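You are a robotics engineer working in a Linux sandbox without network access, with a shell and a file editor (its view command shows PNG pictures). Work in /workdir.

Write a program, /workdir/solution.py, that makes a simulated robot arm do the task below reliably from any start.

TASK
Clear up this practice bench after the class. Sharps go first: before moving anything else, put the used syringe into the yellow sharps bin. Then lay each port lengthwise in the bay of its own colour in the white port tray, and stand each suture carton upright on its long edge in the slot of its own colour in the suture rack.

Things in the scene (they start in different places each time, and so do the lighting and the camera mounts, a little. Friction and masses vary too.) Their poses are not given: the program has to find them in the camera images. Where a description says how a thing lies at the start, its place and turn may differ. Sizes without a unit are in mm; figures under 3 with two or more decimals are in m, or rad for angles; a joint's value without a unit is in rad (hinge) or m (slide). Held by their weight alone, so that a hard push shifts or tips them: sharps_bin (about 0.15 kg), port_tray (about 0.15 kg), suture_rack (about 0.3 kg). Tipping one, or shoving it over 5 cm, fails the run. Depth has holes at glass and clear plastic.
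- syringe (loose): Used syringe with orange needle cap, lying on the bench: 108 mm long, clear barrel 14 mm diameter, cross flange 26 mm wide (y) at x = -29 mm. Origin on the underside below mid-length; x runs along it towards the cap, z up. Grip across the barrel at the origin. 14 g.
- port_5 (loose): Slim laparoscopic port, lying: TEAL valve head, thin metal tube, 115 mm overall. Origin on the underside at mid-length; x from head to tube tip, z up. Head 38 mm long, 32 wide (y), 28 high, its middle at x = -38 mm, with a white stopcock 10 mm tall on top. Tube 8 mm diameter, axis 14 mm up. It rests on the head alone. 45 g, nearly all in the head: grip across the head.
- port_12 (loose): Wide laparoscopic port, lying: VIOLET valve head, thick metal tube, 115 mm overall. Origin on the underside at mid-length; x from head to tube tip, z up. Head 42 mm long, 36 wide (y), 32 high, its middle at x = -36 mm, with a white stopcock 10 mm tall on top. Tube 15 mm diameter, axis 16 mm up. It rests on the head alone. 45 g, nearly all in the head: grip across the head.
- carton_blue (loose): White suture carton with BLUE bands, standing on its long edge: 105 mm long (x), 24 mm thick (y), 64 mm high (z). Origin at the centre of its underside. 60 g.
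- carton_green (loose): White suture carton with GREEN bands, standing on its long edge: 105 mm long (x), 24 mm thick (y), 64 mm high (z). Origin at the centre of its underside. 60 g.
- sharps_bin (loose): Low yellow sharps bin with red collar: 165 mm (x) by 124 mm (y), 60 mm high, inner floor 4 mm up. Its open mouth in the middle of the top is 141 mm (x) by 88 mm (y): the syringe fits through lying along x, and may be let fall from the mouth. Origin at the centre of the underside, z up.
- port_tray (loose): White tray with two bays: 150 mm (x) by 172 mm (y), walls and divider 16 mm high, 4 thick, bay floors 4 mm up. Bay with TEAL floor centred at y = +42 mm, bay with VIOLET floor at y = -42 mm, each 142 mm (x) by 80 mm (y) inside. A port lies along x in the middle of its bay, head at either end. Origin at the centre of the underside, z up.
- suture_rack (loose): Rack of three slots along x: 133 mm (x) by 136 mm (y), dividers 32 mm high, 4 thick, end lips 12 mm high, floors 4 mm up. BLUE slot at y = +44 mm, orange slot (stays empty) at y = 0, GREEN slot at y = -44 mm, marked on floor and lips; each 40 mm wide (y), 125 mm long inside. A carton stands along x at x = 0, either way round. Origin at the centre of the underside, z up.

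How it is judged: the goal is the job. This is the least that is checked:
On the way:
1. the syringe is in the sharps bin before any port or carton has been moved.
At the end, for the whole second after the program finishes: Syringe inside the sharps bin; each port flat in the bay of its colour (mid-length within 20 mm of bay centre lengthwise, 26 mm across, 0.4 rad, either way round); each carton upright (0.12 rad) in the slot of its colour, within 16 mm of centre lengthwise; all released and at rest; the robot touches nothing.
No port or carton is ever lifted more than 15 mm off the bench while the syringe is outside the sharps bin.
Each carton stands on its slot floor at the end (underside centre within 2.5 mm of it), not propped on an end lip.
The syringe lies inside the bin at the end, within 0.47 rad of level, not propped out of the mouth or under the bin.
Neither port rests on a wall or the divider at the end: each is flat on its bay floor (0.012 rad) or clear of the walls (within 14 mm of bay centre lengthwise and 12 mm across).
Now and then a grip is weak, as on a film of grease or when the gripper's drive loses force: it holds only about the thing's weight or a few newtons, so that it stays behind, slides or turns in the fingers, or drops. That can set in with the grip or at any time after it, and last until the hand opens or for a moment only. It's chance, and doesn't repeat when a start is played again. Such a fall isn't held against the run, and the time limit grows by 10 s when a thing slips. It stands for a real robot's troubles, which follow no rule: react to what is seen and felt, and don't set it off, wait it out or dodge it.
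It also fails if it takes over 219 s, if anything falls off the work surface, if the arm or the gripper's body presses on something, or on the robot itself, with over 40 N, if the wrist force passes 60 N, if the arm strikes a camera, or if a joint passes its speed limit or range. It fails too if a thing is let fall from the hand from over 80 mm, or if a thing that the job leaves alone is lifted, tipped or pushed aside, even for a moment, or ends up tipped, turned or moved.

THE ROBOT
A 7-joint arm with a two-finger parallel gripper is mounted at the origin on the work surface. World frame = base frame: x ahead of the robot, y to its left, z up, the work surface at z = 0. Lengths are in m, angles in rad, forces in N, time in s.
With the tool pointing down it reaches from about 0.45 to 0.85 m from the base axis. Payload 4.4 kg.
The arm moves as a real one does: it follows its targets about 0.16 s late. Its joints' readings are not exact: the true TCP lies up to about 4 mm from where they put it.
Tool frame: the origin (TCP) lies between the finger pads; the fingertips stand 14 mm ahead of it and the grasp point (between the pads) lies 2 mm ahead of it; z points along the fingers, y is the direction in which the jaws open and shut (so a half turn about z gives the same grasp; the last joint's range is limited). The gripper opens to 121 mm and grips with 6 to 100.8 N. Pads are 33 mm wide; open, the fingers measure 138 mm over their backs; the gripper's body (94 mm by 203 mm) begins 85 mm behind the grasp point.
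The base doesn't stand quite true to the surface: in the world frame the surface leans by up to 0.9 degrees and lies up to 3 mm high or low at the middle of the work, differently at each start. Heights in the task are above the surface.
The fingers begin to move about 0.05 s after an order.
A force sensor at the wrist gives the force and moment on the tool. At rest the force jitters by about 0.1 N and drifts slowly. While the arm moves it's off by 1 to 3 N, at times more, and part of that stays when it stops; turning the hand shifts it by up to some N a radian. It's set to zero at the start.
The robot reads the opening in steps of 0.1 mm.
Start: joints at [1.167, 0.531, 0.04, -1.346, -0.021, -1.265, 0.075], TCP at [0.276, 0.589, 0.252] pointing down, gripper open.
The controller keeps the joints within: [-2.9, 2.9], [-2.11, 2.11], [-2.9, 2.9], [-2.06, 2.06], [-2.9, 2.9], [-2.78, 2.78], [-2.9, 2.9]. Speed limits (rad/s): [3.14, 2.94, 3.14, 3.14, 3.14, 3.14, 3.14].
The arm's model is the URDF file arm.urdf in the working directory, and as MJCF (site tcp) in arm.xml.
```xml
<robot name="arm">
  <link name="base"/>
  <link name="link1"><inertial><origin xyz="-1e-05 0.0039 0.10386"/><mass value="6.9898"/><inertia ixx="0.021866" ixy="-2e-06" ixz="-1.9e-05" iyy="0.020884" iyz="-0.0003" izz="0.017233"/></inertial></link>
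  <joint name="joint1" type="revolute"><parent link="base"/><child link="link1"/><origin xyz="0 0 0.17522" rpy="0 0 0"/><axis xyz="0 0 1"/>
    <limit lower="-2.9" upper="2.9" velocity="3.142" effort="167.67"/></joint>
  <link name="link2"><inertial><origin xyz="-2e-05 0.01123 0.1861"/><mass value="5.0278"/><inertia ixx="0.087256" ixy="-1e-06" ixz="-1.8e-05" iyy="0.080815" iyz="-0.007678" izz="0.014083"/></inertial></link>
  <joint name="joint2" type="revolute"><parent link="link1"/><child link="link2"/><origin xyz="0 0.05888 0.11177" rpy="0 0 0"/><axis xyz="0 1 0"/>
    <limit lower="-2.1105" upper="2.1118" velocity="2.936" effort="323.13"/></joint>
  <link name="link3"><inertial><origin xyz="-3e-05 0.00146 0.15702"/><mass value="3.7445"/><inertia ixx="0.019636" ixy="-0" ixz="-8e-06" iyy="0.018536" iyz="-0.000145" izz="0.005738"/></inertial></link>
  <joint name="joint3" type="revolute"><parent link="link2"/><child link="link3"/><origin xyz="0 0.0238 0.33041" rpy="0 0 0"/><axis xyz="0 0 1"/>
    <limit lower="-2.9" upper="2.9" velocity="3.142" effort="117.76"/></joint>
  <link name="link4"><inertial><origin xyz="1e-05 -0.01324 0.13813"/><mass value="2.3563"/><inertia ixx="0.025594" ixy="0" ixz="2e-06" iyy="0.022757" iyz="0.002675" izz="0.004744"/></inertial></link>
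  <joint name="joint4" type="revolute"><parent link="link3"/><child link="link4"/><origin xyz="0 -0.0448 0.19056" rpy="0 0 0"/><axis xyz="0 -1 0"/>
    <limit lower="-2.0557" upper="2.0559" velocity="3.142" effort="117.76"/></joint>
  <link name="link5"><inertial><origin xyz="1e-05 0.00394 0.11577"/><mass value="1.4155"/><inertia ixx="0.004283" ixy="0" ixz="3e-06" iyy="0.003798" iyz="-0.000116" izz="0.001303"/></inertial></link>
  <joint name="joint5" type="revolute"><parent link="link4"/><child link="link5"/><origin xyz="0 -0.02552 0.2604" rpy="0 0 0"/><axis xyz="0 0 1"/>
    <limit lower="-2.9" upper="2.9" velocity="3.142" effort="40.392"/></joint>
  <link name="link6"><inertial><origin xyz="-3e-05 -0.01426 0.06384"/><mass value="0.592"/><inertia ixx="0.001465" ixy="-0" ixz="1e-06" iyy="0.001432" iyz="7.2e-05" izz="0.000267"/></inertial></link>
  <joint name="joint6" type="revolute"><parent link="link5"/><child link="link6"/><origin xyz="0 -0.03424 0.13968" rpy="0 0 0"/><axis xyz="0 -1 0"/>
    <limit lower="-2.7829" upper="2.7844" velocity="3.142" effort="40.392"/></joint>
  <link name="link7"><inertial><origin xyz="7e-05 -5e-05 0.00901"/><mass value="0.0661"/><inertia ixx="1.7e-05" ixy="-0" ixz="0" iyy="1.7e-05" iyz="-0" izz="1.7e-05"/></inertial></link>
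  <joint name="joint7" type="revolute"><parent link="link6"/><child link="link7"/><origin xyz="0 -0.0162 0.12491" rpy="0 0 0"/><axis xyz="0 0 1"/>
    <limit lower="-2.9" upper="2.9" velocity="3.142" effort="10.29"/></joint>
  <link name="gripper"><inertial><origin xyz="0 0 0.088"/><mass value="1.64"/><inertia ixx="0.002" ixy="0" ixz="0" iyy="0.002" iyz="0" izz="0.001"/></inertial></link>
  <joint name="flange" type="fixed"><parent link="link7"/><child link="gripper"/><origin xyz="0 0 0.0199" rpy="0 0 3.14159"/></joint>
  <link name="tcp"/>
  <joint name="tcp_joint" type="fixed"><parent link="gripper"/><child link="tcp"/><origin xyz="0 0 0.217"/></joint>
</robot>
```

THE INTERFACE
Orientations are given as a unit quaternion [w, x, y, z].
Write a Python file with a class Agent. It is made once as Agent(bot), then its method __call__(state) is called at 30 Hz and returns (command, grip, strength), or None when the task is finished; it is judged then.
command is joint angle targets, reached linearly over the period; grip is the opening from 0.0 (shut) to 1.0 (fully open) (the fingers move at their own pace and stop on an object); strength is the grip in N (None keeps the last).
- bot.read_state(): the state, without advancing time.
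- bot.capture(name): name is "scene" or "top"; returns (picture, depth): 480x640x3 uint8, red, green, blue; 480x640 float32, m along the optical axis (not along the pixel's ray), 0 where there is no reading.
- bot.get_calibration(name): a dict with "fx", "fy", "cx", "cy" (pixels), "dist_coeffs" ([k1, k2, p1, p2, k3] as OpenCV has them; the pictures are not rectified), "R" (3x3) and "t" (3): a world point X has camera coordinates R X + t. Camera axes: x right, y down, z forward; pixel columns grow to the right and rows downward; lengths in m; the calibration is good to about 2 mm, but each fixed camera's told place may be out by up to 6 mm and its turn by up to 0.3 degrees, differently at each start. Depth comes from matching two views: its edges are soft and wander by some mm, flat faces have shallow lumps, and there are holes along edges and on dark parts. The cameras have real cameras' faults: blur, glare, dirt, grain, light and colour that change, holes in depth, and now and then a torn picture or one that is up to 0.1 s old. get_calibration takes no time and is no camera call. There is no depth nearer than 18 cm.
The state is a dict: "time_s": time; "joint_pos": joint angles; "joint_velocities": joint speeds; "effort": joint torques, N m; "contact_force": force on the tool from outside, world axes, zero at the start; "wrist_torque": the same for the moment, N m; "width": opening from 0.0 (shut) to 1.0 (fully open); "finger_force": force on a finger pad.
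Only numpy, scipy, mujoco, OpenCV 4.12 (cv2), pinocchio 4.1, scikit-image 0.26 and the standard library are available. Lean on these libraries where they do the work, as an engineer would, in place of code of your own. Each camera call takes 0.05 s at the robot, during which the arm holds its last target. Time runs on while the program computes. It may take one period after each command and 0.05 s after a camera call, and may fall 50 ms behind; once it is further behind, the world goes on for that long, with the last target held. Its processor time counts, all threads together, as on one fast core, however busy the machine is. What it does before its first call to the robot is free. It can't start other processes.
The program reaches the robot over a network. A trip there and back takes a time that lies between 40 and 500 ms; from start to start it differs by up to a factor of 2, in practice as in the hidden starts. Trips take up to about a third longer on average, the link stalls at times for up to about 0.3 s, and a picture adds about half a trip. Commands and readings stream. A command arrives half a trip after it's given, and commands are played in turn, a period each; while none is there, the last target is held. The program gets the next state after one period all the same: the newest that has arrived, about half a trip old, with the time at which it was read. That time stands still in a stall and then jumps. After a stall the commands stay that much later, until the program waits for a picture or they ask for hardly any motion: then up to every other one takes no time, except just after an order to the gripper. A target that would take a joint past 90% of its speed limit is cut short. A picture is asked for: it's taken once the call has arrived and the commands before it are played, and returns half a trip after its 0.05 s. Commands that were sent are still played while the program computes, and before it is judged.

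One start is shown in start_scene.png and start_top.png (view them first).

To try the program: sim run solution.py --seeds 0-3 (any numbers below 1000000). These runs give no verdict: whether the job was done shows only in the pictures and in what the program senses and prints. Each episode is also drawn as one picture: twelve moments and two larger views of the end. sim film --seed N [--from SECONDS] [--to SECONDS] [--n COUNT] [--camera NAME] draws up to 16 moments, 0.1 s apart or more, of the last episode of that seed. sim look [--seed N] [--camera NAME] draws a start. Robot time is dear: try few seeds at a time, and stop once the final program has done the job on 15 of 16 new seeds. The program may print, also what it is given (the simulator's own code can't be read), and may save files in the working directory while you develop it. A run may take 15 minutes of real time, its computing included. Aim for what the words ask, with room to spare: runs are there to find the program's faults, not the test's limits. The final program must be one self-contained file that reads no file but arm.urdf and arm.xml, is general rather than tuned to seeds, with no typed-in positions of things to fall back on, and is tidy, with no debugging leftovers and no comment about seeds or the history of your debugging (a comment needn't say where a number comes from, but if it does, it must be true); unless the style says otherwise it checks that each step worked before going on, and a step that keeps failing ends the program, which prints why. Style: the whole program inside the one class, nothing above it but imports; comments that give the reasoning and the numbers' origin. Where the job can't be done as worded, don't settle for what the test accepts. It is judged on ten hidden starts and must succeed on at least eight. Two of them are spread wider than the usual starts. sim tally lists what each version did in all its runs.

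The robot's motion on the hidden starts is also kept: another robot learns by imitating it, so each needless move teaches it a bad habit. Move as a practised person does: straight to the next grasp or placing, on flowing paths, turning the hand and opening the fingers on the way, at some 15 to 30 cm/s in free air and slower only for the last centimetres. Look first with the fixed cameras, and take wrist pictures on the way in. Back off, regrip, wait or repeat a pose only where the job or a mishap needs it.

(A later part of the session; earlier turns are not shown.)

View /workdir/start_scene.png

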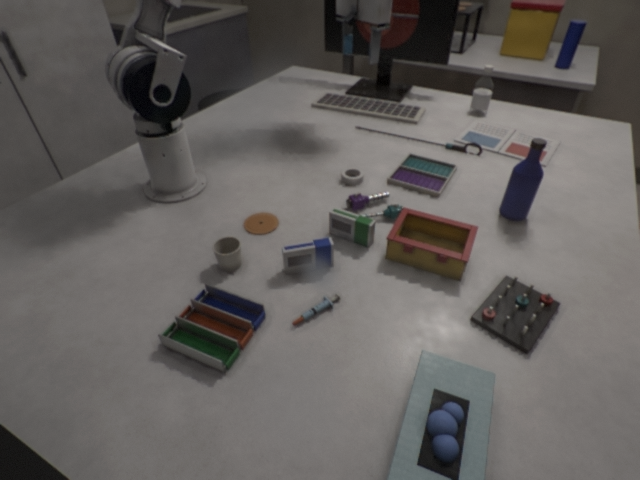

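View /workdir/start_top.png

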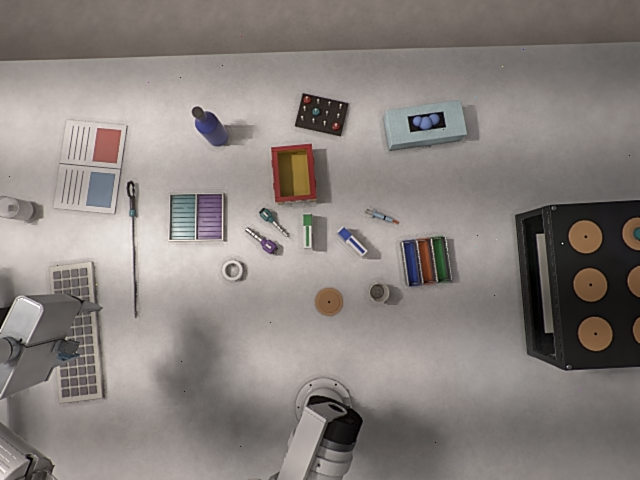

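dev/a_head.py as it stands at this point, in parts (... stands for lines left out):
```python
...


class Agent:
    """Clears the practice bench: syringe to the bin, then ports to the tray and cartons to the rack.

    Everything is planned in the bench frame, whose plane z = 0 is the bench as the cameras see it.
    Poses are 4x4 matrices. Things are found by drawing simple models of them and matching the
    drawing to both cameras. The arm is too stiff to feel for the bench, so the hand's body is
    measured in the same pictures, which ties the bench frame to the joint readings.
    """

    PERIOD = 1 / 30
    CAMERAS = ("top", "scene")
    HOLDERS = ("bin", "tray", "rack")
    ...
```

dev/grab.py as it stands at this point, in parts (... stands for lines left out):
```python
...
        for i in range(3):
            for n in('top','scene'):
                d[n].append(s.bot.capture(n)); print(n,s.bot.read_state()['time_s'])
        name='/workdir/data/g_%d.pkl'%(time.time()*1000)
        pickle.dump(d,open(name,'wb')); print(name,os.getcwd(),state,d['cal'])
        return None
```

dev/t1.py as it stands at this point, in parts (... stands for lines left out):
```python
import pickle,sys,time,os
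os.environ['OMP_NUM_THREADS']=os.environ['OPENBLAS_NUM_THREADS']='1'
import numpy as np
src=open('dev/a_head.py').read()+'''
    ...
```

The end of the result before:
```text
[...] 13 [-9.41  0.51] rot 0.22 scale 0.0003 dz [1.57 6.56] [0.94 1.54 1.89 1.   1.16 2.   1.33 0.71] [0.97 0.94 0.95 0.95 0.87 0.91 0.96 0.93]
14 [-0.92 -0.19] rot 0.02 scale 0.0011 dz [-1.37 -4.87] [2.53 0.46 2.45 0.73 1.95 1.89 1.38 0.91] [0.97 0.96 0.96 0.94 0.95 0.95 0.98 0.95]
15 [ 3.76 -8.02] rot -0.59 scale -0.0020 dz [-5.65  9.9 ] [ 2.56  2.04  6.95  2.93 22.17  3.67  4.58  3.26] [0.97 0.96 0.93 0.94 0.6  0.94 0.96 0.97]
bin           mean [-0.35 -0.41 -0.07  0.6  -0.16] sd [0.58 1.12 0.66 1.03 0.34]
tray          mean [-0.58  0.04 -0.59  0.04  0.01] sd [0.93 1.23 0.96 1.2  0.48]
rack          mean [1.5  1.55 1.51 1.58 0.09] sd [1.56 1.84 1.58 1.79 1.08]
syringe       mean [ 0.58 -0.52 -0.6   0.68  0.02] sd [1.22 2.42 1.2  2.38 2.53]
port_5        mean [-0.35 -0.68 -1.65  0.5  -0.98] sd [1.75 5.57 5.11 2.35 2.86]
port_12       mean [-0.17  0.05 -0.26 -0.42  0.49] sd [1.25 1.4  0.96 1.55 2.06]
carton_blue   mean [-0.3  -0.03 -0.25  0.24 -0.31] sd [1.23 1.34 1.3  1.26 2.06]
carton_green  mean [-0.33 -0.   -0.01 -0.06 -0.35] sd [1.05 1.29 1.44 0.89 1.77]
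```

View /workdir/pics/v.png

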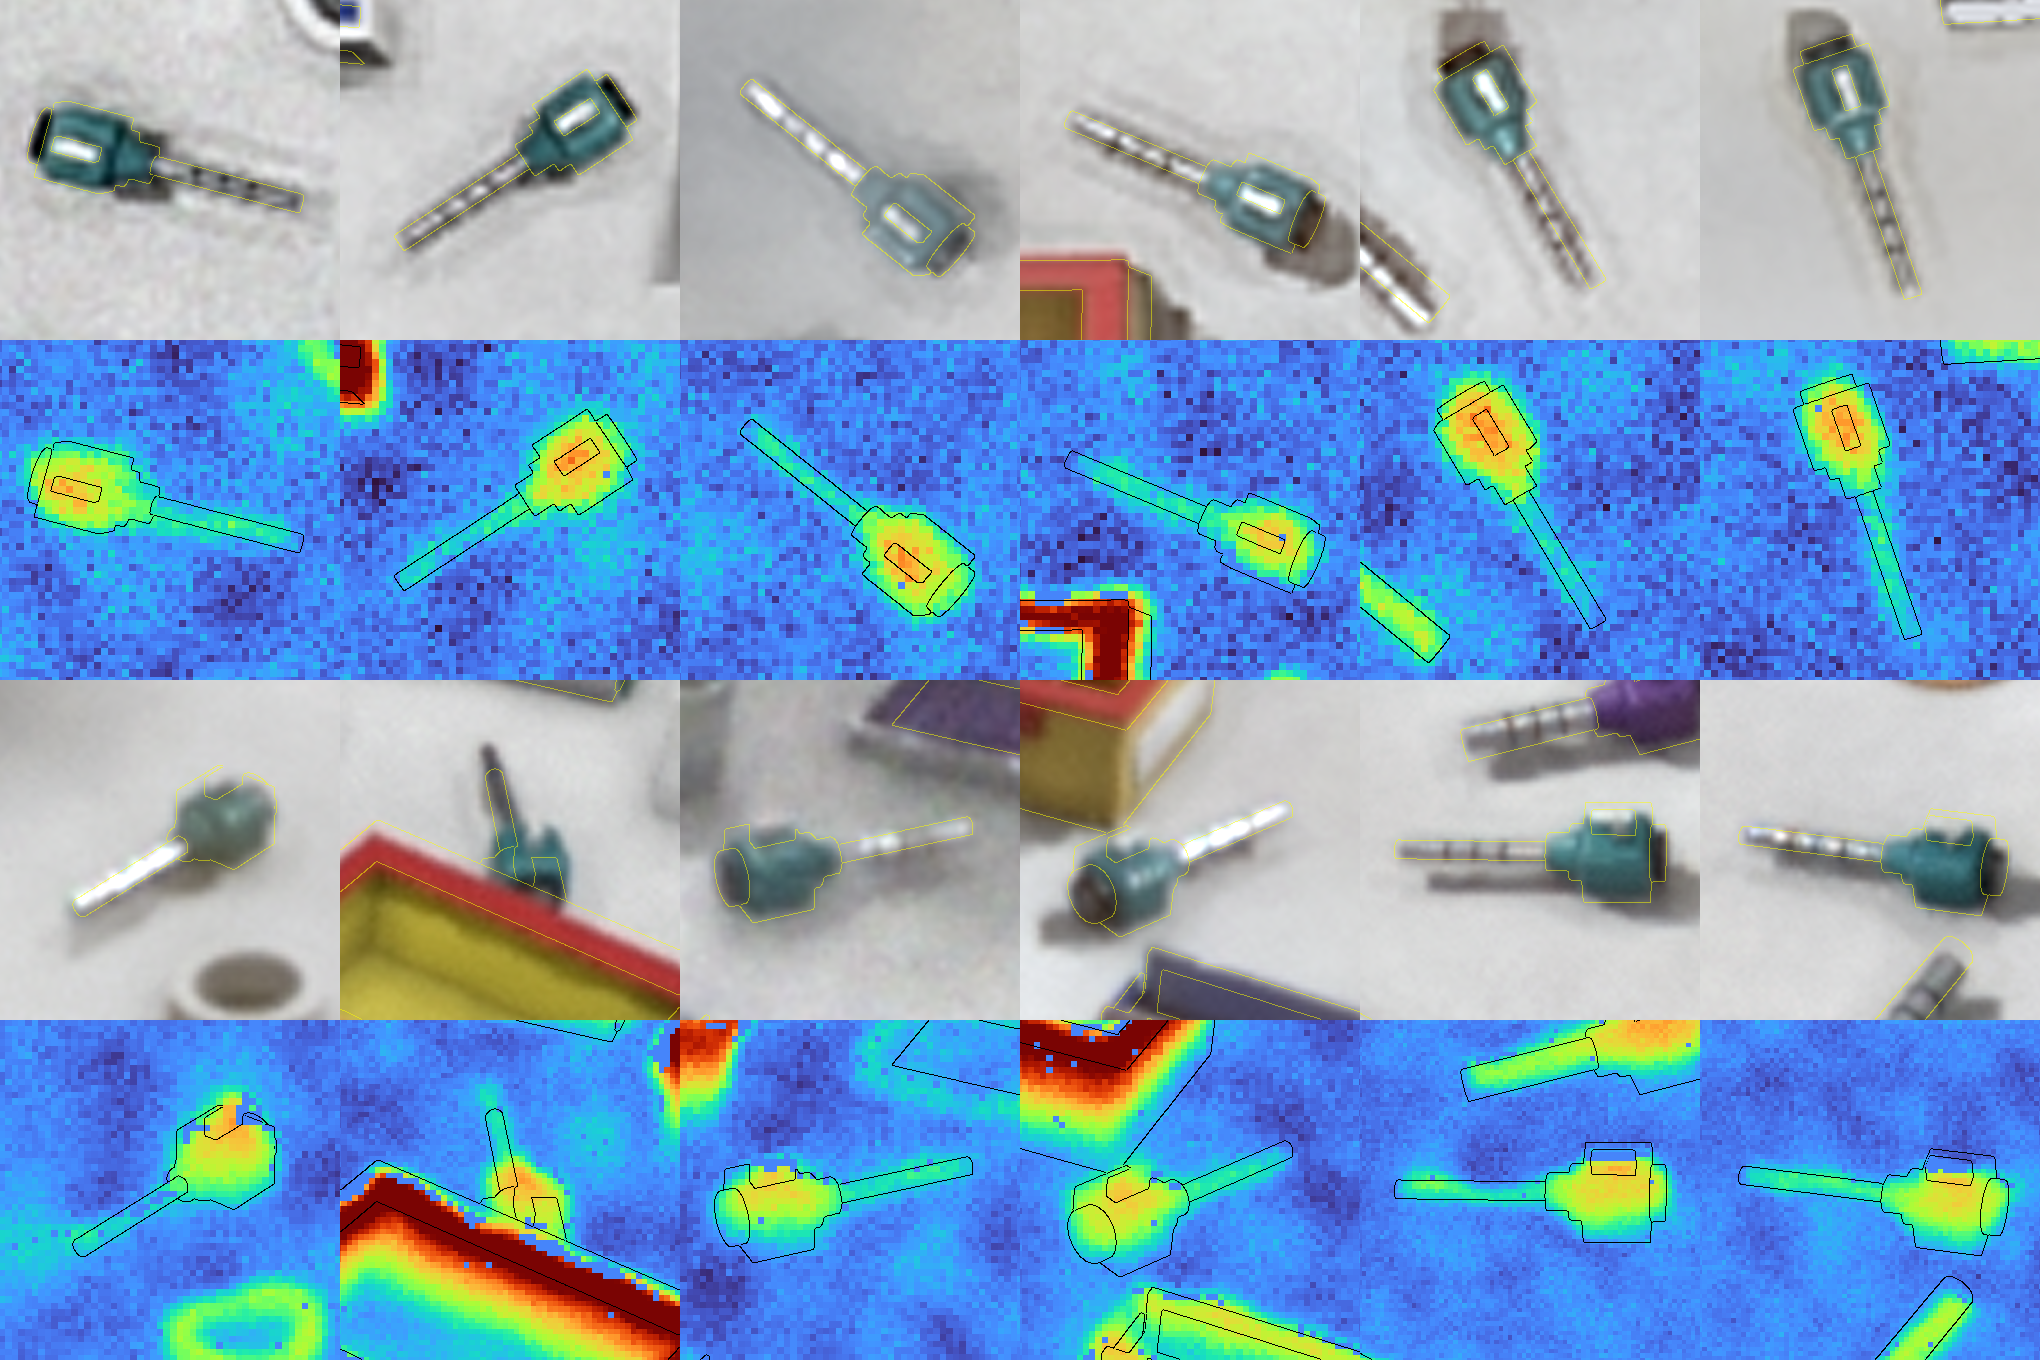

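```bash
cd /workdir; cat > dev/a_head.py <<'E'
import itertools
from types import SimpleNamespace

import cv2
import mujoco
import numpy as np
from scipy import ndimage
from scipy.spatial.transform import Rotation


class Agent:
    """Clears the practice bench: syringe to the bin, then ports to the tray and cartons to the rack.

    Everything is planned in the bench frame, whose plane z = 0 is the bench as the cameras see it.
    Poses are 4x4 matrices; a hand target is (x, y, z, heading, tilt about the jaws' axis).
    Things are found by drawing simple models of them and matching the drawing to both cameras.
    The arm is too stiff to feel for the bench, so the hand's body is measured in the same
    pictures, which ties the bench frame to the joint readings.
    The job is a generator that yields once a period; its steps check their own outcome.
    """

    PERIOD = 1 / 30
    CAMERAS = ("top", "scene")
    HOLDERS = ("bin", "tray", "rack")

    # From the task. `spot` is where the thing's origin belongs in its holder, `middle` the centre
    # of the part to grip and `half` that part's half sizes. `tips` is the fingertips' height over
    # the underside: below the barrel's axis, low on a head, and clear of the 32 mm rack dividers.
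    # `fall` is the gap left under it at release, `spare` how far each jaw may open in the holder.
    ITEMS = {
        "syringe": SimpleNamespace(holder="bin", spot=(0, 0, 0.004), middle=(0.002, 0, 0.007),
                                   half=(0.03, 0.007, 0.007), tips=0.003, fall=0.016, spare=0.012),
        "port_5": SimpleNamespace(holder="tray", spot=(0, 0.042, 0.004), middle=(-0.038, 0, 0.014),
                                  half=(0.019, 0.016, 0.014), tips=0.006, fall=0.0015, spare=0.006),
        "port_12": SimpleNamespace(holder="tray", spot=(0, -0.042, 0.004), middle=(-0.036, 0, 0.016),
                                   half=(0.021, 0.018, 0.016), tips=0.006, fall=0.0015, spare=0.006),
        "carton_blue": SimpleNamespace(holder="rack", spot=(0, 0.044, 0.004), middle=(0, 0, 0.032),
                                       half=(0.0525, 0.012, 0.032), tips=0.035, fall=0.0015, spare=0.012),
        "carton_green": SimpleNamespace(holder="rack", spot=(0, -0.044, 0.004), middle=(0, 0, 0.032),
                                        half=(0.0525, 0.012, 0.032), tips=0.035, fall=0.0015, spare=0.012)}

    # The gripper, from the task: full opening, fingertips ahead of the TCP, a finger's thickness.
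    STROKE, TIP, FINGER = 0.121, 0.014, 0.0085
    # Twenty times the heaviest thing's weight, yet a thing that meets something slides in the
    # fingers long before the wrist's 60 N.
    STRENGTH = 14.0
    # Speeds in free air, m/s and rad/s.
    SPEED, TURN_SPEED = 0.29, 1.7
    # Where things are looked for: the stated 0.45 to 0.85 m, widened for things that have fallen.
    REACH = (0.3, 0.9)
    MIDDLE = np.array([0.58, 0, 0])

    # Red, green and blue as a share of the bench's own, read from camera pictures.
    COLOURS = {
        "white": (1.0, 1.0, 1.0), "grey": (0.6, 0.6, 0.6), "black": (0.2, 0.2, 0.2),
        "red": (1.0, 0.38, 0.4), "yellow": (0.9, 0.8, 0.36), "orange": (0.87, 0.5, 0.35),
        "teal": (0.32, 0.56, 0.59), "violet": (0.48, 0.32, 0.63), "blue": (0.32, 0.42, 0.82),
        "green": (0.35, 0.66, 0.4), "clear": (0.82, 1.0, 1.14)}
    # About twice the top camera's measured depth noise.
    HEIGHT_UNIT = 0.007
    HEADINGS = np.linspace(0, 2 * np.pi, 36, endpoint=False)

    # Plan grid: the part of the bench that the hand can come near, in 5 mm cells.
    CELL = 0.005
    GRID_ORIGIN = np.array([0.1, -0.85])
    GRID_SHAPE = (180, 340)

    def __init__(self, bot):
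        cv2.setNumThreads(1)
        self.bot = bot
        self._build_model()
        # Offsets within a pixel that spread evenly over any small patch of the picture.
        row, column = np.indices((480, 640))
        self.dither = np.dstack([(row * 0.7549 + column * 0.5698) % 1 - 0.5,
                                 (row * 0.4302 + column * 0.2451) % 1 - 0.5, 0 * row])
        self.grid = np.dstack(np.indices(self.GRID_SHAPE) + 0.5) * self.CELL + self.GRID_ORIGIN
        self.cameras = [self._make_camera(name) for name in self.CAMERAS]
        self.poses = {}         # where each thing was last seen or put
        self.unchecked = set()  # put in place, but not yet seen there
        self.done = set()
        self.link = np.zeros(14)
        self.state = self.joints = self.target = None
        self.opening = self.STROKE
        self.job = self._job()

    def __call__(self, state):
        self.state = state
        if self.joints is None:
            self.joints = np.array(state["joint_pos"], float)
        try:
            next(self.job)
        except StopIteration:
            return None
        except RuntimeError as reason:
            print(f"Giving up: {reason}")
            return None
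        return self.joints.copy(), self.opening / self.STROKE, self.STRENGTH
E
cat > dev/d_cal.py <<'E'

    # ------------------------------------------------------------------ tying cameras and arm together

    def _register(self, views, names, blurs):
        """Shift, turn and scale the scene camera until it sees the things where the top camera does.
        The scale is there because the two cameras' depths disagree by up to about 1 %."""
        camera = views[1].camera
        rows, gaps = [], []
        for name in names:
            fit = self._fit(name, self.poses[name], views[1:], blurs=blurs)
            if fit.score > 0.8 and fit.in_sight > 0.7:
                middle = self.ITEMS[name].middle if name in self.ITEMS else np.zeros(3)
                seen, wanted = self._apply(fit.pose, middle), self._apply(self.poses[name], middle)
                x, y, _ = seen - self.MIDDLE
                rows += [(1, 0, -y, x), (0, 1, x, y)]
                gaps += list((wanted - seen)[:2])
        rows, gaps = np.reshape(rows, (-1, 4)), np.array(gaps)
        # Good fits agree to about 1.5 mm; one that is further out counts for less.
        prior, weight = np.diag(np.array([0.008, 0.008, 0.005, 0.005]) ** -2), np.ones(len(gaps))
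        for _ in range(4):
            weighted = rows.T * weight / 0.0015 ** 2
            change = np.linalg.solve(prior + weighted @ rows, weighted @ gaps)
            weight = 1 / (1 + ((gaps - rows @ change) / 0.0025) ** 2)
        camera.gain *= 1 + change[3]
        camera.pose[:3, 3] = (camera.pose[:3, 3] - self.MIDDLE) * (1 + change[3])
        camera.pose = self._pose(self.MIDDLE + (*change[:2], 0), z=change[2]) @ camera.pose

    def _link_rows(self, point):
        """How a bench point moves in the robot's frame with the link's shift, turn and scale."""
        arm = point - self.MIDDLE
        return np.c_[np.eye(3), np.cross(np.eye(3), arm).T, arm, np.zeros((3, 7))]

    def _correct_link(self, rows, gaps, spreads):
        """Kalman update of the link between bench frame and joint readings: a shift, a turn, a
        scale and an offset for each joint."""
        rows = np.atleast_2d(rows)
        gain = self.doubt @ rows.T @ np.linalg.inv(rows @ self.doubt @ rows.T + np.diag(np.square(spreads)))
        self.link += gain @ gaps
        self.doubt -= gain @ rows @ self.doubt
        turn = Rotation.from_rotvec(self.link[3:6]).inv()
        shoulder = self.model.body("link1")
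        shoulder.pos = self.MIDDLE + turn.apply(self.shoulder - self.MIDDLE - self.link[:3])
        shoulder.quat = turn.as_quat(scalar_first=True)

    def _start_link(self):
        """First estimate of the link, from the cameras' told poses and the task's error bounds
        (6 mm and 0.3 degrees a camera, 3 mm for the bench, 4 mm at the TCP)."""
        self.shoulder = self.model.body("link1").pos.copy()
        self.doubt = np.diag(np.array([0.03] * 6 + [0.004] + [0.002] * 7) ** 2)
        rows, gaps, spreads = [self._link_rows(self.MIDDLE)[2]], [0.0], [0.002]
        for camera in self.cameras:
            eye = camera.pose[:3, 3]
            rows += [*self._link_rows(eye), *np.eye(14)[3:6]]
            gaps += [*(camera.told[:3, 3] - eye),
                     *Rotation.from_matrix(camera.told[:3, :3] @ camera.pose[:3, :3].T).as_rotvec()]
            spreads += [0.0035] * 3 + [0.002] * 3
        self._correct_link(np.array(rows), np.array(gaps), spreads)

    def _measure_hand(self, view):
        """Correct the link from the flat faces of the hand's body that a view shows.

        In depth pictures the body is a box 60 x 200 x 115 mm whose lid is the flange, 217 mm
        behind the TCP."""
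        half, middle = np.array([0.030, 0.100, 0.0575]), np.array([0, 0, -0.1595])
        body = self._tool(view.state["joint_pos"]) @ self._pose(middle / (1 + self.link[6]))
        corners = self._apply(body, np.array(list(itertools.product((-1, 1), repeat=3))) * (half + 0.015))
        pixels = self._project(view.camera, corners)
        (left, top), (right, bottom) = np.clip([pixels.min(0), pixels.max(0)], 0, (640, 480)).astype(int)
        window = np.s_[top:bottom, left:right]
        local = (view.camera.rays[window] * view.depth[window][..., None] * view.camera.gain).reshape(-1, 3)
        to_body = np.linalg.inv(body) @ view.camera.pose
        points = self._apply(to_body, local) * (1 + self.link[6])
        points = points[(abs(points) < half + 0.015).all(1)]
        sight = to_body[:3, 3] - np.sign(to_body[:3, 3]) * half
        facing = np.sign(to_body[:3, 3]) * sight / np.linalg.norm(sight)
        offset, counts = np.zeros(3), np.zeros(3)
        for gate in (0.012, 0.006, 0.004, 0.004):
            for axis in range(3):
                shifted = points - offset
                gap = shifted[:, axis] - np.sign(to_body[axis, 3]) * half[axis]
                # Leave out the rounded edges, and the middle, where the wrist and a bracket sit.
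                on_face = (abs(gap) < gate) & np.delete(abs(shifted) < half - 0.009, axis, 1).all(1)
                on_face &= abs(shifted[:, 1]) > 0.036
                counts[axis] = on_face.sum()
                if counts[axis] > 60:
                    offset[axis] += np.median(gap[on_face])
        moves = np.zeros((3, 7))
        mujoco.mj_jac(self.model, self.data, moves, None, body[:3, 3], self.model.body("gripper").id)
        rows = -self._link_rows(body[:3, 3])
        rows[:, 7:] = moves
        # A face seen at a glancing angle is smeared by the wandering of depth edges.
        good = (counts > 60) & (facing > 0.2)
        self.note("hand", view.camera.name, body[:3, 3] * 1000, self._heading(body), offset * 1000, counts, facing)  #DEV
        if good.any():
            self._correct_link((body[:3, :3].T @ rows)[good], offset[good], 0.0008 / np.sqrt(facing[good]) + 0.0002 / facing[good] ** 2)

    # ------------------------------------------------------------------ kinematics and motion

    def _tool(self, joints):
        """The TCP's pose in the bench frame for joint readings."""
        self.data.qpos[:] = joints + self.link[7:]
        mujoco.mj_kinematics(self.model, self.data)
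        mujoco.mj_comPos(self.model, self.data)
        pose = self._pose(self.MIDDLE + (self.data.site_xpos[0] - self.MIDDLE) / (1 + self.link[6]))
        pose[:3, :3] = self.data.site_xmat[0].reshape(3, 3)
        return pose

    def _hand_pose(self, target):
        return self._pose(target[:3], x=np.pi, y=target[4], z=target[3])

    def _solve(self, target, joints, steps=3):
        """Joint angles for a hand target, by Newton steps from `joints`; None if out of range.

        The spare joint is joint 3. Swinging it negative tucks the elbow aside, which lets the
        wrist come 0.39 m from the base instead of 0.49 m before joint 4 meets its limit."""
        pose, joints = self._hand_pose(target), joints.copy()
        wrist = pose[:3, 3] - 0.362 * pose[:3, 2]
        joints[2] = -1.25 * np.clip((0.63 - np.hypot(*wrist[:2])) / 0.24, 0, 1.2) ** 2
        jacobian, free = np.zeros((6, 7)), [0, 1, 3, 4, 5, 6]
        for _ in range(steps):
            now = self._tool(joints)
            error = np.r_[pose[:3, 3] - now[:3, 3], Rotation.from_matrix(pose[:3, :3] @ now[:3, :3].T).as_rotvec()]
            if abs(error).max() < 2e-5:
                break
            mujoco.mj_jacSite(self.model, self.data, jacobian[:3], jacobian[3:], 0)
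            step = np.linalg.lstsq(jacobian[:, free], error, rcond=1e-3)[0]
            joints[free] += step / max(1, abs(step).max() / 0.5)
        inside = (abs(joints) < self.model.jnt_range[:, 1] - 0.025).all()
        return joints if inside and abs(error).max() < 1e-3 else None

    def _reach(self, target):
        """Joint angles for a target anywhere, starting from an elbow-up posture that faces it."""
        bearing = np.arctan2(target[1], target[0])
        return self._solve(target, np.array([bearing, 0.6, 0, -1.5, 0, -1.0, bearing - target[3]]), 15)

    def _sync_target(self):
        """Restate the commanded joints as a target, so that a corrected link causes no jump."""
        pose = self._tool(self.joints)
        heading = np.arctan2(pose[0, 1], -pose[1, 1])
        if self.target is not None:
            heading += 2 * np.pi * np.round((self.target[3] - heading) / (2 * np.pi))
        self.target = np.r_[pose[:3, 3], heading, np.arcsin(-pose[2, 0])]

    def _hand_boxes(self, opening, load=None):
        """Fingers, body and any load as boxes (middle, half sizes) in the tool frame."""
        boxes = [((0, side * (opening + self.FINGER) / 2, -0.035), (0.0165, self.FINGER / 2, 0.049)) for side in (-1, 1)]
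        # The body's stated 94 mm take in a bracket on its +x side.
        boxes += [((0, 0, -0.15), (0.031, 0.1015, 0.067)), ((0.047, 0, -0.105), (0.018, 0.018, 0.022))]
        if load is not None:
            boxes.append(((load.min(0) + load.max(0)) / 2, np.ptp(load, axis=0) / 2))
        return np.array(boxes)

    def _obstacles(self, without=None):
        """Height of whatever stands on each plan cell: clutter as seen, things as modelled."""
        heights = self.clutter.copy()
        for name, pose in self.poses.items():
            if name != without:
                np.maximum(heights, self._footprint(name, pose), out=heights)
        return heights

    def _footprint(self, name, pose):
        """A thing's heights on the plan grid, from rays finer than its 4 mm walls."""
        corners = self._apply(pose, self.extent[name])
        x, y = np.meshgrid(*(np.arange(low, high, 0.003) for low, high in zip(corners.min(0)[:2], corners.max(0)[:2])))
        self._stage({name: pose})
        eye = np.r_[corners.mean(0)[:2], 5.0]
        points = self._cast(eye, np.dstack([x, y, 0 * x]) - eye)[0].reshape(-1, 3)
        heights = np.zeros(self.GRID_SHAPE)
        np.maximum.at(heights, self._cells(points), points[:, 2])
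        return heights

    def _clearance(self, target, boxes, heights):
        """The least distance from the hand's boxes to anything standing on the bench."""
        pose = self._hand_pose(target)
        near = (heights > 0.005) & (abs(self.grid - target[:2]) < 0.15 + 0.2 * abs(target[4])).all(2)
        places, tops, least = self.grid[near], heights[near], 0.05
        for middle, half in boxes:
            level, drop = self._apply(pose, middle)[2], abs(pose[2, :3]) @ half
            # Of each standing column, the points level with the box's middle and bottom are nearest.
            for z in (level, level - drop):
                points = (np.c_[places, np.minimum(tops, z)] - pose[:3, 3]) @ pose[:3, :3]
                outside = abs(points - middle) - half
                gaps = np.linalg.norm(np.maximum(outside, 0), axis=1) + np.minimum(outside.max(1), 0)
                least = gaps.min(initial=least)
        return least

    def _safe_height(self, targets, boxes, heights):
        """The lowest TCP height at which the boxes pass over everything, at each of the targets."""
        unit = np.array(list(itertools.product(np.linspace(-1, 1, 5), np.linspace(-1, 1, 9), (-1, 1))))
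        points = (boxes[:, None, 0] + boxes[:, None, 1] * unit).reshape(-1, 3)
        # Widening obstacles by 20 mm covers the gaps between the points and corners the arm cuts.
        heights = cv2.dilate(heights, cv2.getStructuringElement(cv2.MORPH_ELLIPSE, (9, 9)))
        placed = np.array([self._apply(self._hand_pose(target), points) for target in targets])
        return (heights[self._cells(placed)] - placed[..., 2]).max(1) + targets[:, 2]

    def _arch(self, goal, boxes, heights, margin, rise=0.0):
        """A path to `goal`: straight up until clear, over in an arch while turning, straight down.
        `margin` is kept over everything and `rise` is the least straight stretch at either end."""
        start, share = self.target, np.linspace(0, 1, 60)
        line = start + share[:, None] * (goal - start)
        span = np.linalg.norm((goal - start)[:2])
        if span < 0.008 and abs(goal - start)[3:].max() < 0.05:
            return line
        # Turning starts and ends gently, and the way bows outwards where it would pass near the base.
        line[:, 3:] = start[3:] + (share ** 2 * (3 - 2 * share))[:, None] * (goal - start)[3:]
        radius = np.hypot(line[:, 0], line[:, 1])
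        bow = max(0, min(radius[0], radius[-1], 0.52) - radius.min())
        line[:, :2] *= (1 + bow * 4 * share * (1 - share) / radius)[:, None]
        floor = self._safe_height(line, boxes, heights) + margin
        floor[[0, -1]] = np.maximum(floor[[0, -1]], line[[0, -1], 2] + rise)
        # The arch stands on the line between its ends and is as low as the floor under it allows.
        ends = np.maximum(floor[[0, -1]], line[[0, -1], 2])
        ends = np.maximum(ends, [floor[:4].max(), floor[-4:].max()])
        base = ends[0] + share * (ends[1] - ends[0])
        ramp = np.clip(np.minimum(share, 1 - share) * max(span / 0.14, 2), 0, 1)
        shape = np.sqrt(1 - (1 - ramp) ** 2)
        line[:, 2] = base + shape * max(min(0.03, span / 4), ((floor - base)[1:-1] / shape[1:-1]).max())
        return np.vstack([start, line, goal])

    def _follow(self, path, watch=None, opening=None, landing=0.3):
        """Run along a path with a smooth speed profile, braking at `landing` m/s2 at its end.

        The fingers go to `opening` once the hand is on its way sideways. If `watch` reports
        trouble the hand brakes along the path. Returns the trouble, or None."""
        def lengths(points):
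            steps = np.diff(points, axis=0)
            turning = np.linalg.norm(steps[:, 3:], axis=1) * self.SPEED / self.TURN_SPEED
            return np.r_[0, np.cumsum(np.maximum(np.linalg.norm(steps[:, :3], axis=1), turning) + 1e-9)]

        def at(points, marks, wanted):
            return np.array([np.interp(wanted, marks, column) for column in points.T]).T

        marks = lengths(path)
        along = np.linspace(0, marks[-1], int(marks[-1] / 0.002) + 3)
        path, step = at(path, marks, along), along[1]
        # Limits: 1.2 m/s2 sideways in bends, 0.7 m/s2 when gathering or losing speed.
        bend = np.linalg.norm(np.gradient(np.gradient(ndimage.gaussian_filter1d(
            path[:, :3], 3, axis=0, mode="nearest"), step, axis=0), step, axis=0), axis=1)
        cap = np.minimum(self.SPEED ** 2, np.minimum(1.2 / (bend + 1e-6), 2 * landing * (along[-1] - along)))
        cap[0] = 0
        speed = np.sqrt((cap + 2 * 0.7 * abs(along[:, None] - along)).min(1))
        times = np.r_[0, np.cumsum(2 * step / (speed[1:] + speed[:-1]))]
        # Averaging over a few periods takes the steps out of the acceleration.
        ticks = np.arange(-2, times[-1] / self.PERIOD + 3)
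        targets = ndimage.convolve1d(at(path, times, ticks * self.PERIOD), np.array([1, 2, 3, 2, 1]) / 9, 0, mode="nearest")
        index, pace, trouble = 0.0, 1.0, None
        while index < len(targets) - 1 and pace > 0:
            index = min(index + pace, len(targets) - 1)
            target = at(targets, np.arange(len(targets)), index)
            joints = self._solve(target, self.joints, 5)
            if joints is None:
                raise RuntimeError(f"the hand's path leaves the arm's range at {np.round(target, 3)}")
            self.target, self.joints = target, joints
            if opening is not None and np.linalg.norm(target[:2] - path[0, :2]) > 0.5 * min(0.02, np.linalg.norm(path[-1, :2] - path[0, :2])):
                self.opening = opening
            yield
            trouble = trouble or (watch() if watch else None)
            if trouble:
                pace -= 0.2
        return trouble

    def _wait(self, seconds):
        for _ in range(round(seconds / self.PERIOD)):
            yield
E
python - <<'E'
s=open('/workdir/dev/c_see.py').read()
s=s.replace('told=pose, pose=pose.copy())','told=pose, pose=pose.copy(), gain=1.0)')
s=s.replace('depth[::step, ::step, None]\n','(depth[::step, ::step, None] * np.float32(camera.gain))\n')
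s=s.replace('self.data.qpos[:] = state["joint_pos"]','self.data.qpos[:] = state["joint_pos"] + self.link[7:]')
s=s.replace('''        x, y = np.indices(self.GRID_SHAPE) * self.CELL + (self.GRID_ORIGIN + self.CELL / 2)[:, None, None]
''','''        x, y = self.grid.transpose(2, 0, 1)
''')
open('/workdir/dev/c_see.py','w').write(s)
E
cat > dev/b_job.py <<'E'

    # ------------------------------------------------------------------ the job

    def _job(self):
        self._first_look()
        first = True
        order = ["syringe"]
        while order:
            name = order[0]
            item = self.ITEMS[name]
            plan = self._plan(name)
            heights = self._obstacles()
            boxes = self._hand_boxes(max(self.opening, plan.opening))
            if first:
                first = False
                hover = plan.grasp + (0, 0, 0.03, 0, 0)
                yield from self._follow(self._arch(hover, self._hand_boxes(plan.opening), heights, 0.015), opening=plan.opening, landing=0.5)
                yield from self._wait(0.2)
                self._look()
            yield from self._follow(self._arch(plan.grasp, boxes, heights, 0.015), opening=plan.opening, landing=0.2)
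            yield from self._wait(0.1)
            self.opening = 0
            yield
            views = self._look()
            for other in self.unchecked:
                fit = self._fit(other, self.poses[other], views)
                self.note("check", other, fit.match, fit.in_sight, (np.linalg.inv(self.poses[other]) @ fit.pose)[:3, 3] * 1000)
            yield
            self.note("grip", name, self.state["width"] * 121, self.state["finger_force"], self.state["contact_force"], plan.grasp, plan.room)
            del self.poses[name]
            load = self._apply(plan.held, self.extent[name])
            path = self._arch(plan.release, self._hand_boxes(2 * item.half[1], load), self._obstacles(), 0.02, 0.02)
            yield from self._follow(path, landing=0.15)
            yield from self._wait(0.2)
            self.note("release", name, self.state["width"] * 121, self.state["finger_force"], self.state["contact_force"])
            self.opening = 2 * (item.half[1] + item.spare)
            yield from self._wait(0.2)
            self.poses[name] = plan.goal
            self.unchecked.add(name)
            order = sorted(set(self.ITEMS) - self.unchecked, key=lambda n: np.linalg.norm(self.poses[n][:2, 3] - self.target[:2]))
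        yield from self._follow(np.array([self.target, self.target + (0, 0, 0.12, 0, 0)]), landing=0.7)
        yield from self._wait(0.2)
        views = self._look()
        for other in self.unchecked:
            fit = self._fit(other, self.poses[other], views)
            self.note("check", other, fit.match, fit.in_sight, (np.linalg.inv(self.poses[other]) @ fit.pose)[:3, 3] * 1000)

    def _capture(self):
        shots = [(camera, *self.bot.capture(camera.name), self.bot.read_state()) for camera in self.cameras]
        self.state = shots[-1][-1]
        return shots

    def _look(self):
        views = [self._develop(*shot) for shot in self._capture()]
        for view in views:
            self._measure_hand(view)
        self._sync_target()
        return views

    def _first_look(self):
        shots = self._capture()
        for camera, _, depth, _ in shots:
            self._level(camera, depth)
        views = [self._develop(*shot) for shot in shots]
        plan = self._plan_view(views[0])
        for name in self.extent:
            fits = [self._fit(name, pose, views[:1]) for _, pose in self._candidates(name, np.eye(4), plan, 2)]
            self.poses[name] = max(fits, key=lambda fit: fit.score).pose
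        self._register(views, self.HOLDERS, (4, 3, 2, 1.5, 1))
        self._register(views, self.extent, (1.5, 1, 1))
        for name in self.extent:
            self.poses[name] = self._fit(name, self.poses[name], views, blurs=(1, 1)).pose
        self._start_link()
        for view in views:
            self._measure_hand(view)
        self._sync_target()
        self._map_clutter(views[0])

    def _map_clutter(self, view):
        """Heights of everything that is neither the arm nor one of the job's things."""
        camera = view.camera
        self._stage(self.poses, view.state)
        eye, rays = camera.pose[:3, 3].copy(), camera.rays[1::3, 1::3] @ camera.pose[:3, :3].T
        known = [cv2.dilate(cv2.resize((self._cast(eye, rays, arm)[2] > 0).astype(np.uint8), (640, 480),
                                       interpolation=cv2.INTER_NEAREST), np.ones((size, size))) for arm, size in ((False, 7), (True, 15))]
        # The median removes speckle; what is left under 8 mm is the noise of the bare bench.
        depth = cv2.medianBlur(view.depth, 5)
        points = self._cloud(camera, depth)
        points = points[(depth > 0) & (known[0] + known[1] == 0) & (points[..., 2] > 0.008)]
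        self.clutter = np.zeros(self.GRID_SHAPE)
        np.maximum.at(self.clutter, self._cells(points), points[:, 2])
        self.clutter[[0, -1]] = self.clutter[:, [0, -1]] = 0

    def _plan(self, name):
        item, pose = self.ITEMS[name], self.poses[name]
        heights = self._obstacles(name)
        plans = []
        for turns in range(-2, 3):
            grasp = np.r_[self._apply(pose, (item.middle[0], 0, item.tips + self.TIP)), self._heading(pose) + turns * np.pi, 0]
            if abs(np.arctan2(grasp[1], grasp[0]) - grasp[3]) > 2.7 or self._reach(grasp) is None:
                continue
            width = 2 * item.half[1]
            rooms = [(min(self._clearance(grasp, self._hand_boxes(width + 2 * spare), heights), spare), spare) for spare in (0.015, 0.012, 0.009, 0.007, 0.005)]
            room, spare = max(rooms)
            held = np.linalg.inv(self._hand_pose(grasp)) @ pose
            for flips in range(-2, 3):
                goal = self.poses[item.holder] @ self._pose(item.spot, z=flips * np.pi)
                release = np.r_[self._apply(goal, (item.middle[0], 0, item.tips + self.TIP + item.fall)),
                                self._heading(self.poses[item.holder]) + (flips + turns) * np.pi, 0]
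                if abs(np.arctan2(release[1], release[0]) - release[3]) > 2.7 or self._reach(release) is None:
                    continue
                cost = abs(grasp[3] - self.target[3]) + abs(release[3] - grasp[3])
                plans.append(SimpleNamespace(grasp=grasp, release=release, goal=goal, held=held, opening=width + 2 * spare, room=room, cost=cost))
        return min(plans, key=lambda plan: plan.cost)
E
cat > dev/dbg_tail.py <<'E'


_Base = Agent
import pickle, time
class Agent(_Base):
    def __init__(s, bot):
        s.log=[]; s.shots=[]; s.notes=[]; super().__init__(bot); np.set_printoptions(precision=2,suppress=True,linewidth=220)
    def note(s,*a):
        s.notes.append((s.state['time_s'],a))
        if a[0]!='hand': print('%.1f'%s.state['time_s'],*[round(float(x),3) if isinstance(x,(float,np.floating)) else x for x in a])
    def _capture(s):
        r=super()._capture(); s.shots.append(dict(shots=[x[1:] for x in r],poses=dict(s.poses),link=s.link.copy(),target=s.target)); return r
    def __call__(s,st):
        try: r=super().__call__(st)
        except Exception:
            import traceback; print(traceback.format_exc()); r=None
        s.log.append((st,s.target,s.opening,s.joints))
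        if r is None:
            name='/workdir/data/g_%d.pkl'%(time.time()*1e6)
            pickle.dump(dict(log=s.log,shots=s.shots,notes=s.notes,poses=s.poses,cal={n:s.bot.get_calibration(n) for n in s.CAMERAS},clutter=getattr(s,'clutter',None),link=s.link),open(name,'wb')); print(name)
        return r
E
cat > dev/build.sh <<'E'
cd /workdir
cat dev/a_head.py dev/b_job.py dev/d_cal.py dev/c_see.py > dev/full.py
grep -v '#DEV' dev/full.py > solution.py
cat dev/full.py dev/dbg_tail.py $1 > dev/dbg.py
E
cat > dev/run.sh <<'E'
cd /workdir; sh dev/build.sh $2
sim run dev/dbg.py --seeds $1 > dev/grab.log; grep -v 'data/g_' dev/grab.log
awk '/^seed/{s=$2; sub(":","",s)} /data\/g_/{print "mv "$1" data/r"s".pkl"}' dev/grab.log | sh
E
cat > dev/fake.py <<'E'
# kinematic dry run on recorded first pictures
import pickle,sys,time,os
os.environ['OMP_NUM_THREADS']=os.environ['OPENBLAS_NUM_THREADS']='1'
os.system('sh dev/build.sh'); exec(open('dev/dbg.py').read())
class Bot:
    def __init__(s,d): s.d=d; s.st=dict(d['state'])
    def get_calibration(s,n): return s.d['cal'][n]
    def capture(s,n): return s.d[n][0]
    def read_state(s): return dict(s.st)
if __name__=='__main__':
  for sd in range(int(sys.argv[1]),int(sys.argv[2])):
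    b=Bot(pickle.load(open(f'data/s{sd}.pkl','rb'))); a=Agent(b); a.note=lambda *x:print(*x) if x[0]=='grip' else 0; Q=[]; T=[]
    while 1:
        t=time.time(); r=_Base.__call__(a,dict(b.st)); T.append(time.time()-t)
        if r is None: break
        b.st['joint_pos']=r[0]; b.st['time_s']+=1/30; Q.append(r[0])
    T=np.array(T); print(sd,len(Q)/30,abs(np.diff(Q,axis=0)).max(0)*30,T[T>.03])
E
python dev/fake.py 0 16
```

```text
grip syringe 121.04995046235138 0.0 [0. 0. 0.] [ 0.47  0.11  0.02 -0.06  0.  ] 0.015
grip port_12 121.04995046235138 0.0 [0. 0. 0.] [ 0.55 -0.16  0.02 -0.78  0.  ] 0.015
grip port_5 121.04995046235138 0.0 [0. 0. 0.] [0.41 0.23 0.02 0.9  0.  ] 0.015
grip carton_green 121.04995046235138 0.0 [0. 0. 0.] [ 0.63  0.22  0.05 -1.18  0.  ] 0.015
grip carton_blue 121.04995046235138 0.0 [0. 0. 0.] [ 0.68 -0.14  0.05  1.22  0.  ] 0.015
0 31.433333333333334 [0.91 0.4  0.84 0.6  0.94 0.53 2.08] [1.02 0.03 0.04 0.03 0.05 0.03 0.07 0.1 ]
grip syringe 121.04995046235138 0.0 [0. 0. 0.] [ 0.46  0.09  0.02 -0.18  0.  ] 0.015
grip carton_blue 121.04995046235138 0.0 [0. 0. 0.] [ 0.56  0.24  0.05 -0.29  0.  ] 0.015
grip carton_green 121.04995046235138 0.0 [0. 0. 0.] [0.65 0.16 0.05 1.44 0.  ] 0.015
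grip port_5 121.04995046235138 0.0 [0. 0. 0.] [ 0.64 -0.25  0.02  0.97  0.  ] 0.015
grip port_12 121.04995046235138 0.0 [0. 0. 0.] [ 0.43 -0.13  0.02  1.29  0.  ] 0.015
1 30.233333333333334 [0.92 0.43 0.82 0.57 0.94 0.56 1.9 ] [0.93 0.03 0.03 0.04 0.03 0.07 0.03 0.09 0.11]
grip syringe 121.04995046235138 0.0 [0. 0. 0.] [0.48 0.03 0.02 0.2  0.  ] 0.015
grip port_12 121.04995046235138 0.0 [0. 0. 0.] [ 0.56  0.25  0.02 -1.45  0.  ] 0.015
grip port_5 121.04995046235138 0.0 [0. 0. 0.] [0.37 0.27 0.02 1.33 0.  ] 0.015
grip carton_blue 121.04995046235138 0.0 [0. 0. 0.] [ 0.55 -0.16  0.05  0.24  0.  ] 0.015
grip carton_green 121.04995046235138 0.0 [0. 0. 0.] [ 0.39 -0.22  0.05 -0.13  0.  ] 0.015
2 31.433333333333334 [1.13 0.58 1.64 0.83 1.64 0.49 2.44] [0.98 0.03 0.03 0.04 0.03 0.06 0.09 0.12]
grip syringe 121.04995046235138 0.0 [0. 0. 0.] [ 0.58 -0.08  0.02  2.13  0.  ] 0.015
grip port_5 121.04995046235138 0.0 [0. 0. 0.] [0.55 0.18 0.02 1.17 0.  ] 0.015
grip port_12 121.04995046235138 0.0 [0. 0. 0.] [ 0.51 -0.24  0.02 -0.55  0.  ] 0.015
grip carton_green 121.04995046235138 0.0 [0. 0. 0.] [0.5  0.02 0.05 0.33 0.  ] 0.015
grip carton_blue 121.04995046235138 0.0 [0. 0. 0.] [0.45 0.14 0.05 0.91 0.  ] 0.015
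3 32.86666666666667 [1.09 0.43 1.21 0.59 1.2  0.52 1.77] [0.96 0.03 0.04 0.06 0.09 0.11]
grip syringe 121.04995046235138 0.0 [0. 0. 0.] [0.62 0.1  0.02 1.44 0.  ] 0.015
grip port_5 121.04995046235138 0.0 [0. 0. 0.] [ 0.54 -0.16  0.02  0.52  0.  ] 0.015
grip carton_blue 121.04995046235138 0.0 [0. 0. 0.] [ 0.51  0.12  0.05 -0.09  0.  ] 0.007701924779684193
grip port_12 121.04995046235138 0.0 [0. 0. 0.] [ 0.51 -0.07  0.02  0.87  0.  ] 0.007705639935061577
grip carton_green 121.04995046235138 0.0 [0. 0. 0.] [ 0.43 -0.01  0.05 -0.78  0.  ] 0.015
4 35.03333333333333 [1.2  0.55 0.95 0.71 0.97 0.53 1.6 ] [1.06 0.03 0.04 0.03 0.07 0.09 0.12]
grip syringe 121.04995046235138 0.0 [0. 0. 0.] [ 0.53 -0.21  0.02  1.44  0.  ] 0.015
grip carton_green 121.04995046235138 0.0 [0. 0. 0.] [ 0.46 -0.16  0.05  1.41  0.  ] 0.015
grip carton_blue 121.04995046235138 0.0 [0. 0. 0.] [ 0.39  0.24  0.05 -1.24  0.  ] 0.015
grip port_5 121.04995046235138 0.0 [0. 0. 0.] [ 0.57  0.15  0.02 -0.41  0.  ] 0.015
grip port_12 121.04995046235138 0.0 [0. 0. 0.] [ 0.44 -0.    0.02  0.74  0.  ] 0.015
5 32.266666666666666 [1.04 0.69 1.5  0.84 1.72 0.53 2.48] [1.01 0.03 0.03 0.03 0.05 0.03 0.06 0.03 0.09 0.1 ]
grip syringe 121.04995046235138 0.0 [0. 0. 0.] [ 0.52  0.16  0.02 -0.55  0.  ] 0.015
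grip port_5 121.04995046235138 0.0 [0. 0. 0.] [ 0.62 -0.23  0.02 -0.09  0.  ] 0.015
grip carton_blue 121.04995046235138 0.0 [0. 0. 0.] [ 0.52  0.23  0.05 -0.08  0.  ] 0.01011527314782143
grip port_12 121.04995046235138 0.0 [0. 0. 0.] [ 0.54 -0.13  0.02  0.89  0.  ] 0.015
grip carton_green 121.04995046235138 0.0 [0. 0. 0.] [ 0.43 -0.1   0.05 -0.24  0.  ] 0.015
6 33.06666666666667 [0.73 0.41 1.02 0.57 0.85 0.53 1.81] [0.95 0.04 0.06 0.08 0.1 ]
grip syringe 121.04995046235138 0.0 [0. 0. 0.] [ 0.56 -0.16  0.02  1.52  0.  ] 0.015
grip carton_green 121.04995046235138 0.0 [0. 0. 0.] [ 0.48 -0.19  0.05 -1.54  0.  ] 0.015
grip port_5 121.04995046235138 0.0 [0. 0. 0.] [0.62 0.14 0.02 0.03 0.  ] 0.01361357310655556
grip carton_blue 121.04995046235138 0.0 [0. 0. 0.] [0.43 0.13 0.05 1.11 0.  ] 0.015
grip port_12 121.04995046235138 0.0 [0. 0. 0.] [0.45 0.01 0.02 1.   0.  ] 0.015
7 30.8 [1.26 0.56 1.41 0.72 1.41 0.51 2.33] [1.   0.03 0.03 0.06 0.03 0.07 0.03 0.09 0.11]
grip syringe 121.04995046235138 0.0 [0. 0. 0.] [0.51 0.01 0.02 1.09 0.  ] 0.015
grip carton_green 121.04995046235138 0.0 [0. 0. 0.] [0.63 0.17 0.05 1.21 0.  ] 0.015
grip carton_blue 121.04995046235138 0.0 [0. 0. 0.] [0.53 0.26 0.05 0.44 0.  ] 0.015
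grip port_5 121.04995046235138 0.0 [0. 0. 0.] [ 0.49 -0.22  0.02  1.07  0.  ] 0.015
grip port_12 121.04995046235138 0.0 [0. 0. 0.] [ 0.4  -0.23  0.02  1.1   0.  ] 0.015
8 31.7 [1.11 0.51 1.06 0.6  1.26 0.62 2.  ] [0.94 0.03 0.04 0.03 0.06 0.03 0.09 0.12]
grip syringe 121.04995046235138 0.0 [0. 0. 0.] [ 0.54 -0.1   0.02  0.99  0.  ] 0.015
grip port_5 121.04995046235138 0.0 [0. 0. 0.] [ 0.48 -0.27  0.02  1.43  0.  ] 0.012
grip carton_blue 121.04995046235138 0.0 [0. 0. 0.] [0.47 0.17 0.05 0.77 0.  ] 0.01332307286905229
grip carton_green 121.04995046235138 0.0 [0. 0. 0.] [0.57 0.14 0.05 0.11 0.  ] 0.015
grip port_12 121.04995046235138 0.0 [0. 0. 0.] [ 0.49 -0.05  0.02  1.16  0.  ] 0.003049937907713874
9 32.06666666666667 [1.   0.44 0.88 0.68 0.68 0.53 1.98] [0.99 0.04 0.06 0.09 0.11]
grip syringe 121.04995046235138 0.0 [0. 0. 0.] [ 0.44 -0.06  0.02 -0.11  0.  ] 0.015
grip port_5 121.04995046235138 0.0 [0. 0. 0.] [ 0.49 -0.15  0.02  0.33  0.  ] 0.015
grip port_12 121.04995046235138 0.0 [0. 0. 0.] [ 0.6   0.11  0.02 -1.35  0.  ] 0.015
grip carton_green 121.04995046235138 0.0 [0. 0. 0.] [ 0.41  0.14  0.05 -1.03  0.  ] 0.015
grip carton_blue 121.04995046235138 0.0 [0. 0. 0.] [ 0.67 -0.17  0.05  0.24  0.  ] 0.015
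10 31.1 [1.29 0.58 1.22 0.7  1.25 0.52 1.36] [0.91 0.03 0.04 0.03 0.05 0.03 0.07 0.09]
grip syringe 121.04995046235138 0.0 [0. 0. 0.] [ 0.48  0.1   0.02 -0.05  0.  ] 0.01361376222746482
grip carton_blue 121.04995046235138 0.0 [0. 0. 0.] [0.69 0.12 0.05 0.34 0.  ] 0.015
grip carton_green 121.04995046235138 0.0 [0. 0. 0.] [ 0.45  0.23  0.05 -1.32  0.  ] 0.015
grip port_5 121.04995046235138 0.0 [0. 0. 0.] [ 0.45 -0.15  0.02  0.34  0.  ] 0.015
grip port_12 121.04995046235138 0.0 [0. 0. 0.] [ 0.49 -0.29  0.02 -1.51  0.  ] 0.015
11 31.566666666666666 [1.03 0.49 1.32 0.66 1.39 0.57 1.6 ] [0.92 0.03 0.04 0.03 0.06 0.03 0.09 0.11]
grip syringe 121.04995046235138 0.0 [0. 0. 0.] [0.58 0.24 0.02 0.93 0.  ] 0.015
grip carton_green 121.04995046235138 0.0 [0. 0. 0.] [ 0.57 -0.21  0.05 -0.79  0.  ] 0.015
grip carton_blue 121.04995046235138 0.0 [0. 0. 0.] [0.44 0.04 0.05 0.28 0.  ] 0.015
grip port_5 121.04995046235138 0.0 [0. 0. 0.] [0.55 0.3  0.02 0.86 0.  ] 0.015
grip port_12 121.04995046235138 0.0 [0. 0. 0.] [ 0.69 -0.2   0.02 -0.52  0.  ] 0.015
12 33.766666666666666 [0.94 0.67 1.56 0.57 1.59 0.54 1.81] [1.03 0.03 0.05 0.08 0.07 0.11]
grip syringe 121.04995046235138 0.0 [0. 0. 0.] [0.47 0.16 0.02 2.08 0.  ] 0.015
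grip carton_green 121.04995046235138 0.0 [0. 0. 0.] [ 0.58 -0.23  0.05  0.22  0.  ] 0.015
grip port_12 121.04995046235138 0.0 [0. 0. 0.] [ 0.55  0.13  0.02 -1.28  0.  ] 0.015
grip port_5 121.04995046235138 0.0 [0. 0. 0.] [ 0.48  0.03  0.02 -0.03  0.  ] 0.015
grip carton_blue 121.04995046235138 0.0 [0. 0. 0.] [ 0.46 -0.17  0.05 -1.42  0.  ] 0.015
13 33.733333333333334 [0.86 0.43 0.84 0.72 0.89 0.5  1.85] [0.88 0.03 0.03 0.05 0.07 0.03 0.08 0.1 ]
grip syringe 121.04995046235138 0.0 [0. 0. 0.] [ 0.55 -0.3   0.02 -0.43  0.  ] 0.015
grip carton_blue 121.04995046235138 0.0 [0. 0. 0.] [0.49 0.14 0.05 0.02 0.  ] 0.015
grip port_12 121.04995046235138 0.0 [0. 0. 0.] [ 0.66  0.11  0.02 -0.1   0.  ] 0.015
grip port_5 121.04995046235138 0.0 [0. 0. 0.] [ 0.36 -0.19  0.02 -0.04  0.  ] 0.015
grip carton_green 121.04995046235138 0.0 [0. 0. 0.] [ 0.53  0.01  0.05 -0.64  0.  ] 0.015
14 35.13333333333333 [1.28 1.01 1.61 0.89 1.89 0.7  1.34] [1.01 0.04 0.06 0.09 0.12]
grip syringe 121.04995046235138 0.0 [0. 0. 0.] [ 0.61 -0.26  0.02  0.84  0.  ] 0.015
grip port_12 121.04995046235138 0.0 [0. 0. 0.] [ 0.46 -0.14  0.02 -0.25  0.  ] 0.011378098473110885
grip port_5 121.04995046235138 0.0 [0. 0. 0.] [ 0.59  0.1   0.02 -0.99  0.  ] 0.015
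grip carton_green 121.04995046235138 0.0 [0. 0. 0.] [ 0.4   0.17  0.05 -0.38  0.  ] 0.015
grip carton_blue 121.04995046235138 0.0 [0. 0. 0.] [0.62 0.24 0.05 1.53 0.  ] 0.015
15 32.4 [1.07 0.74 1.34 0.46 1.54 0.56 1.97] [0.9  0.03 0.05 0.06 0.03 0.08 0.1 ]
```

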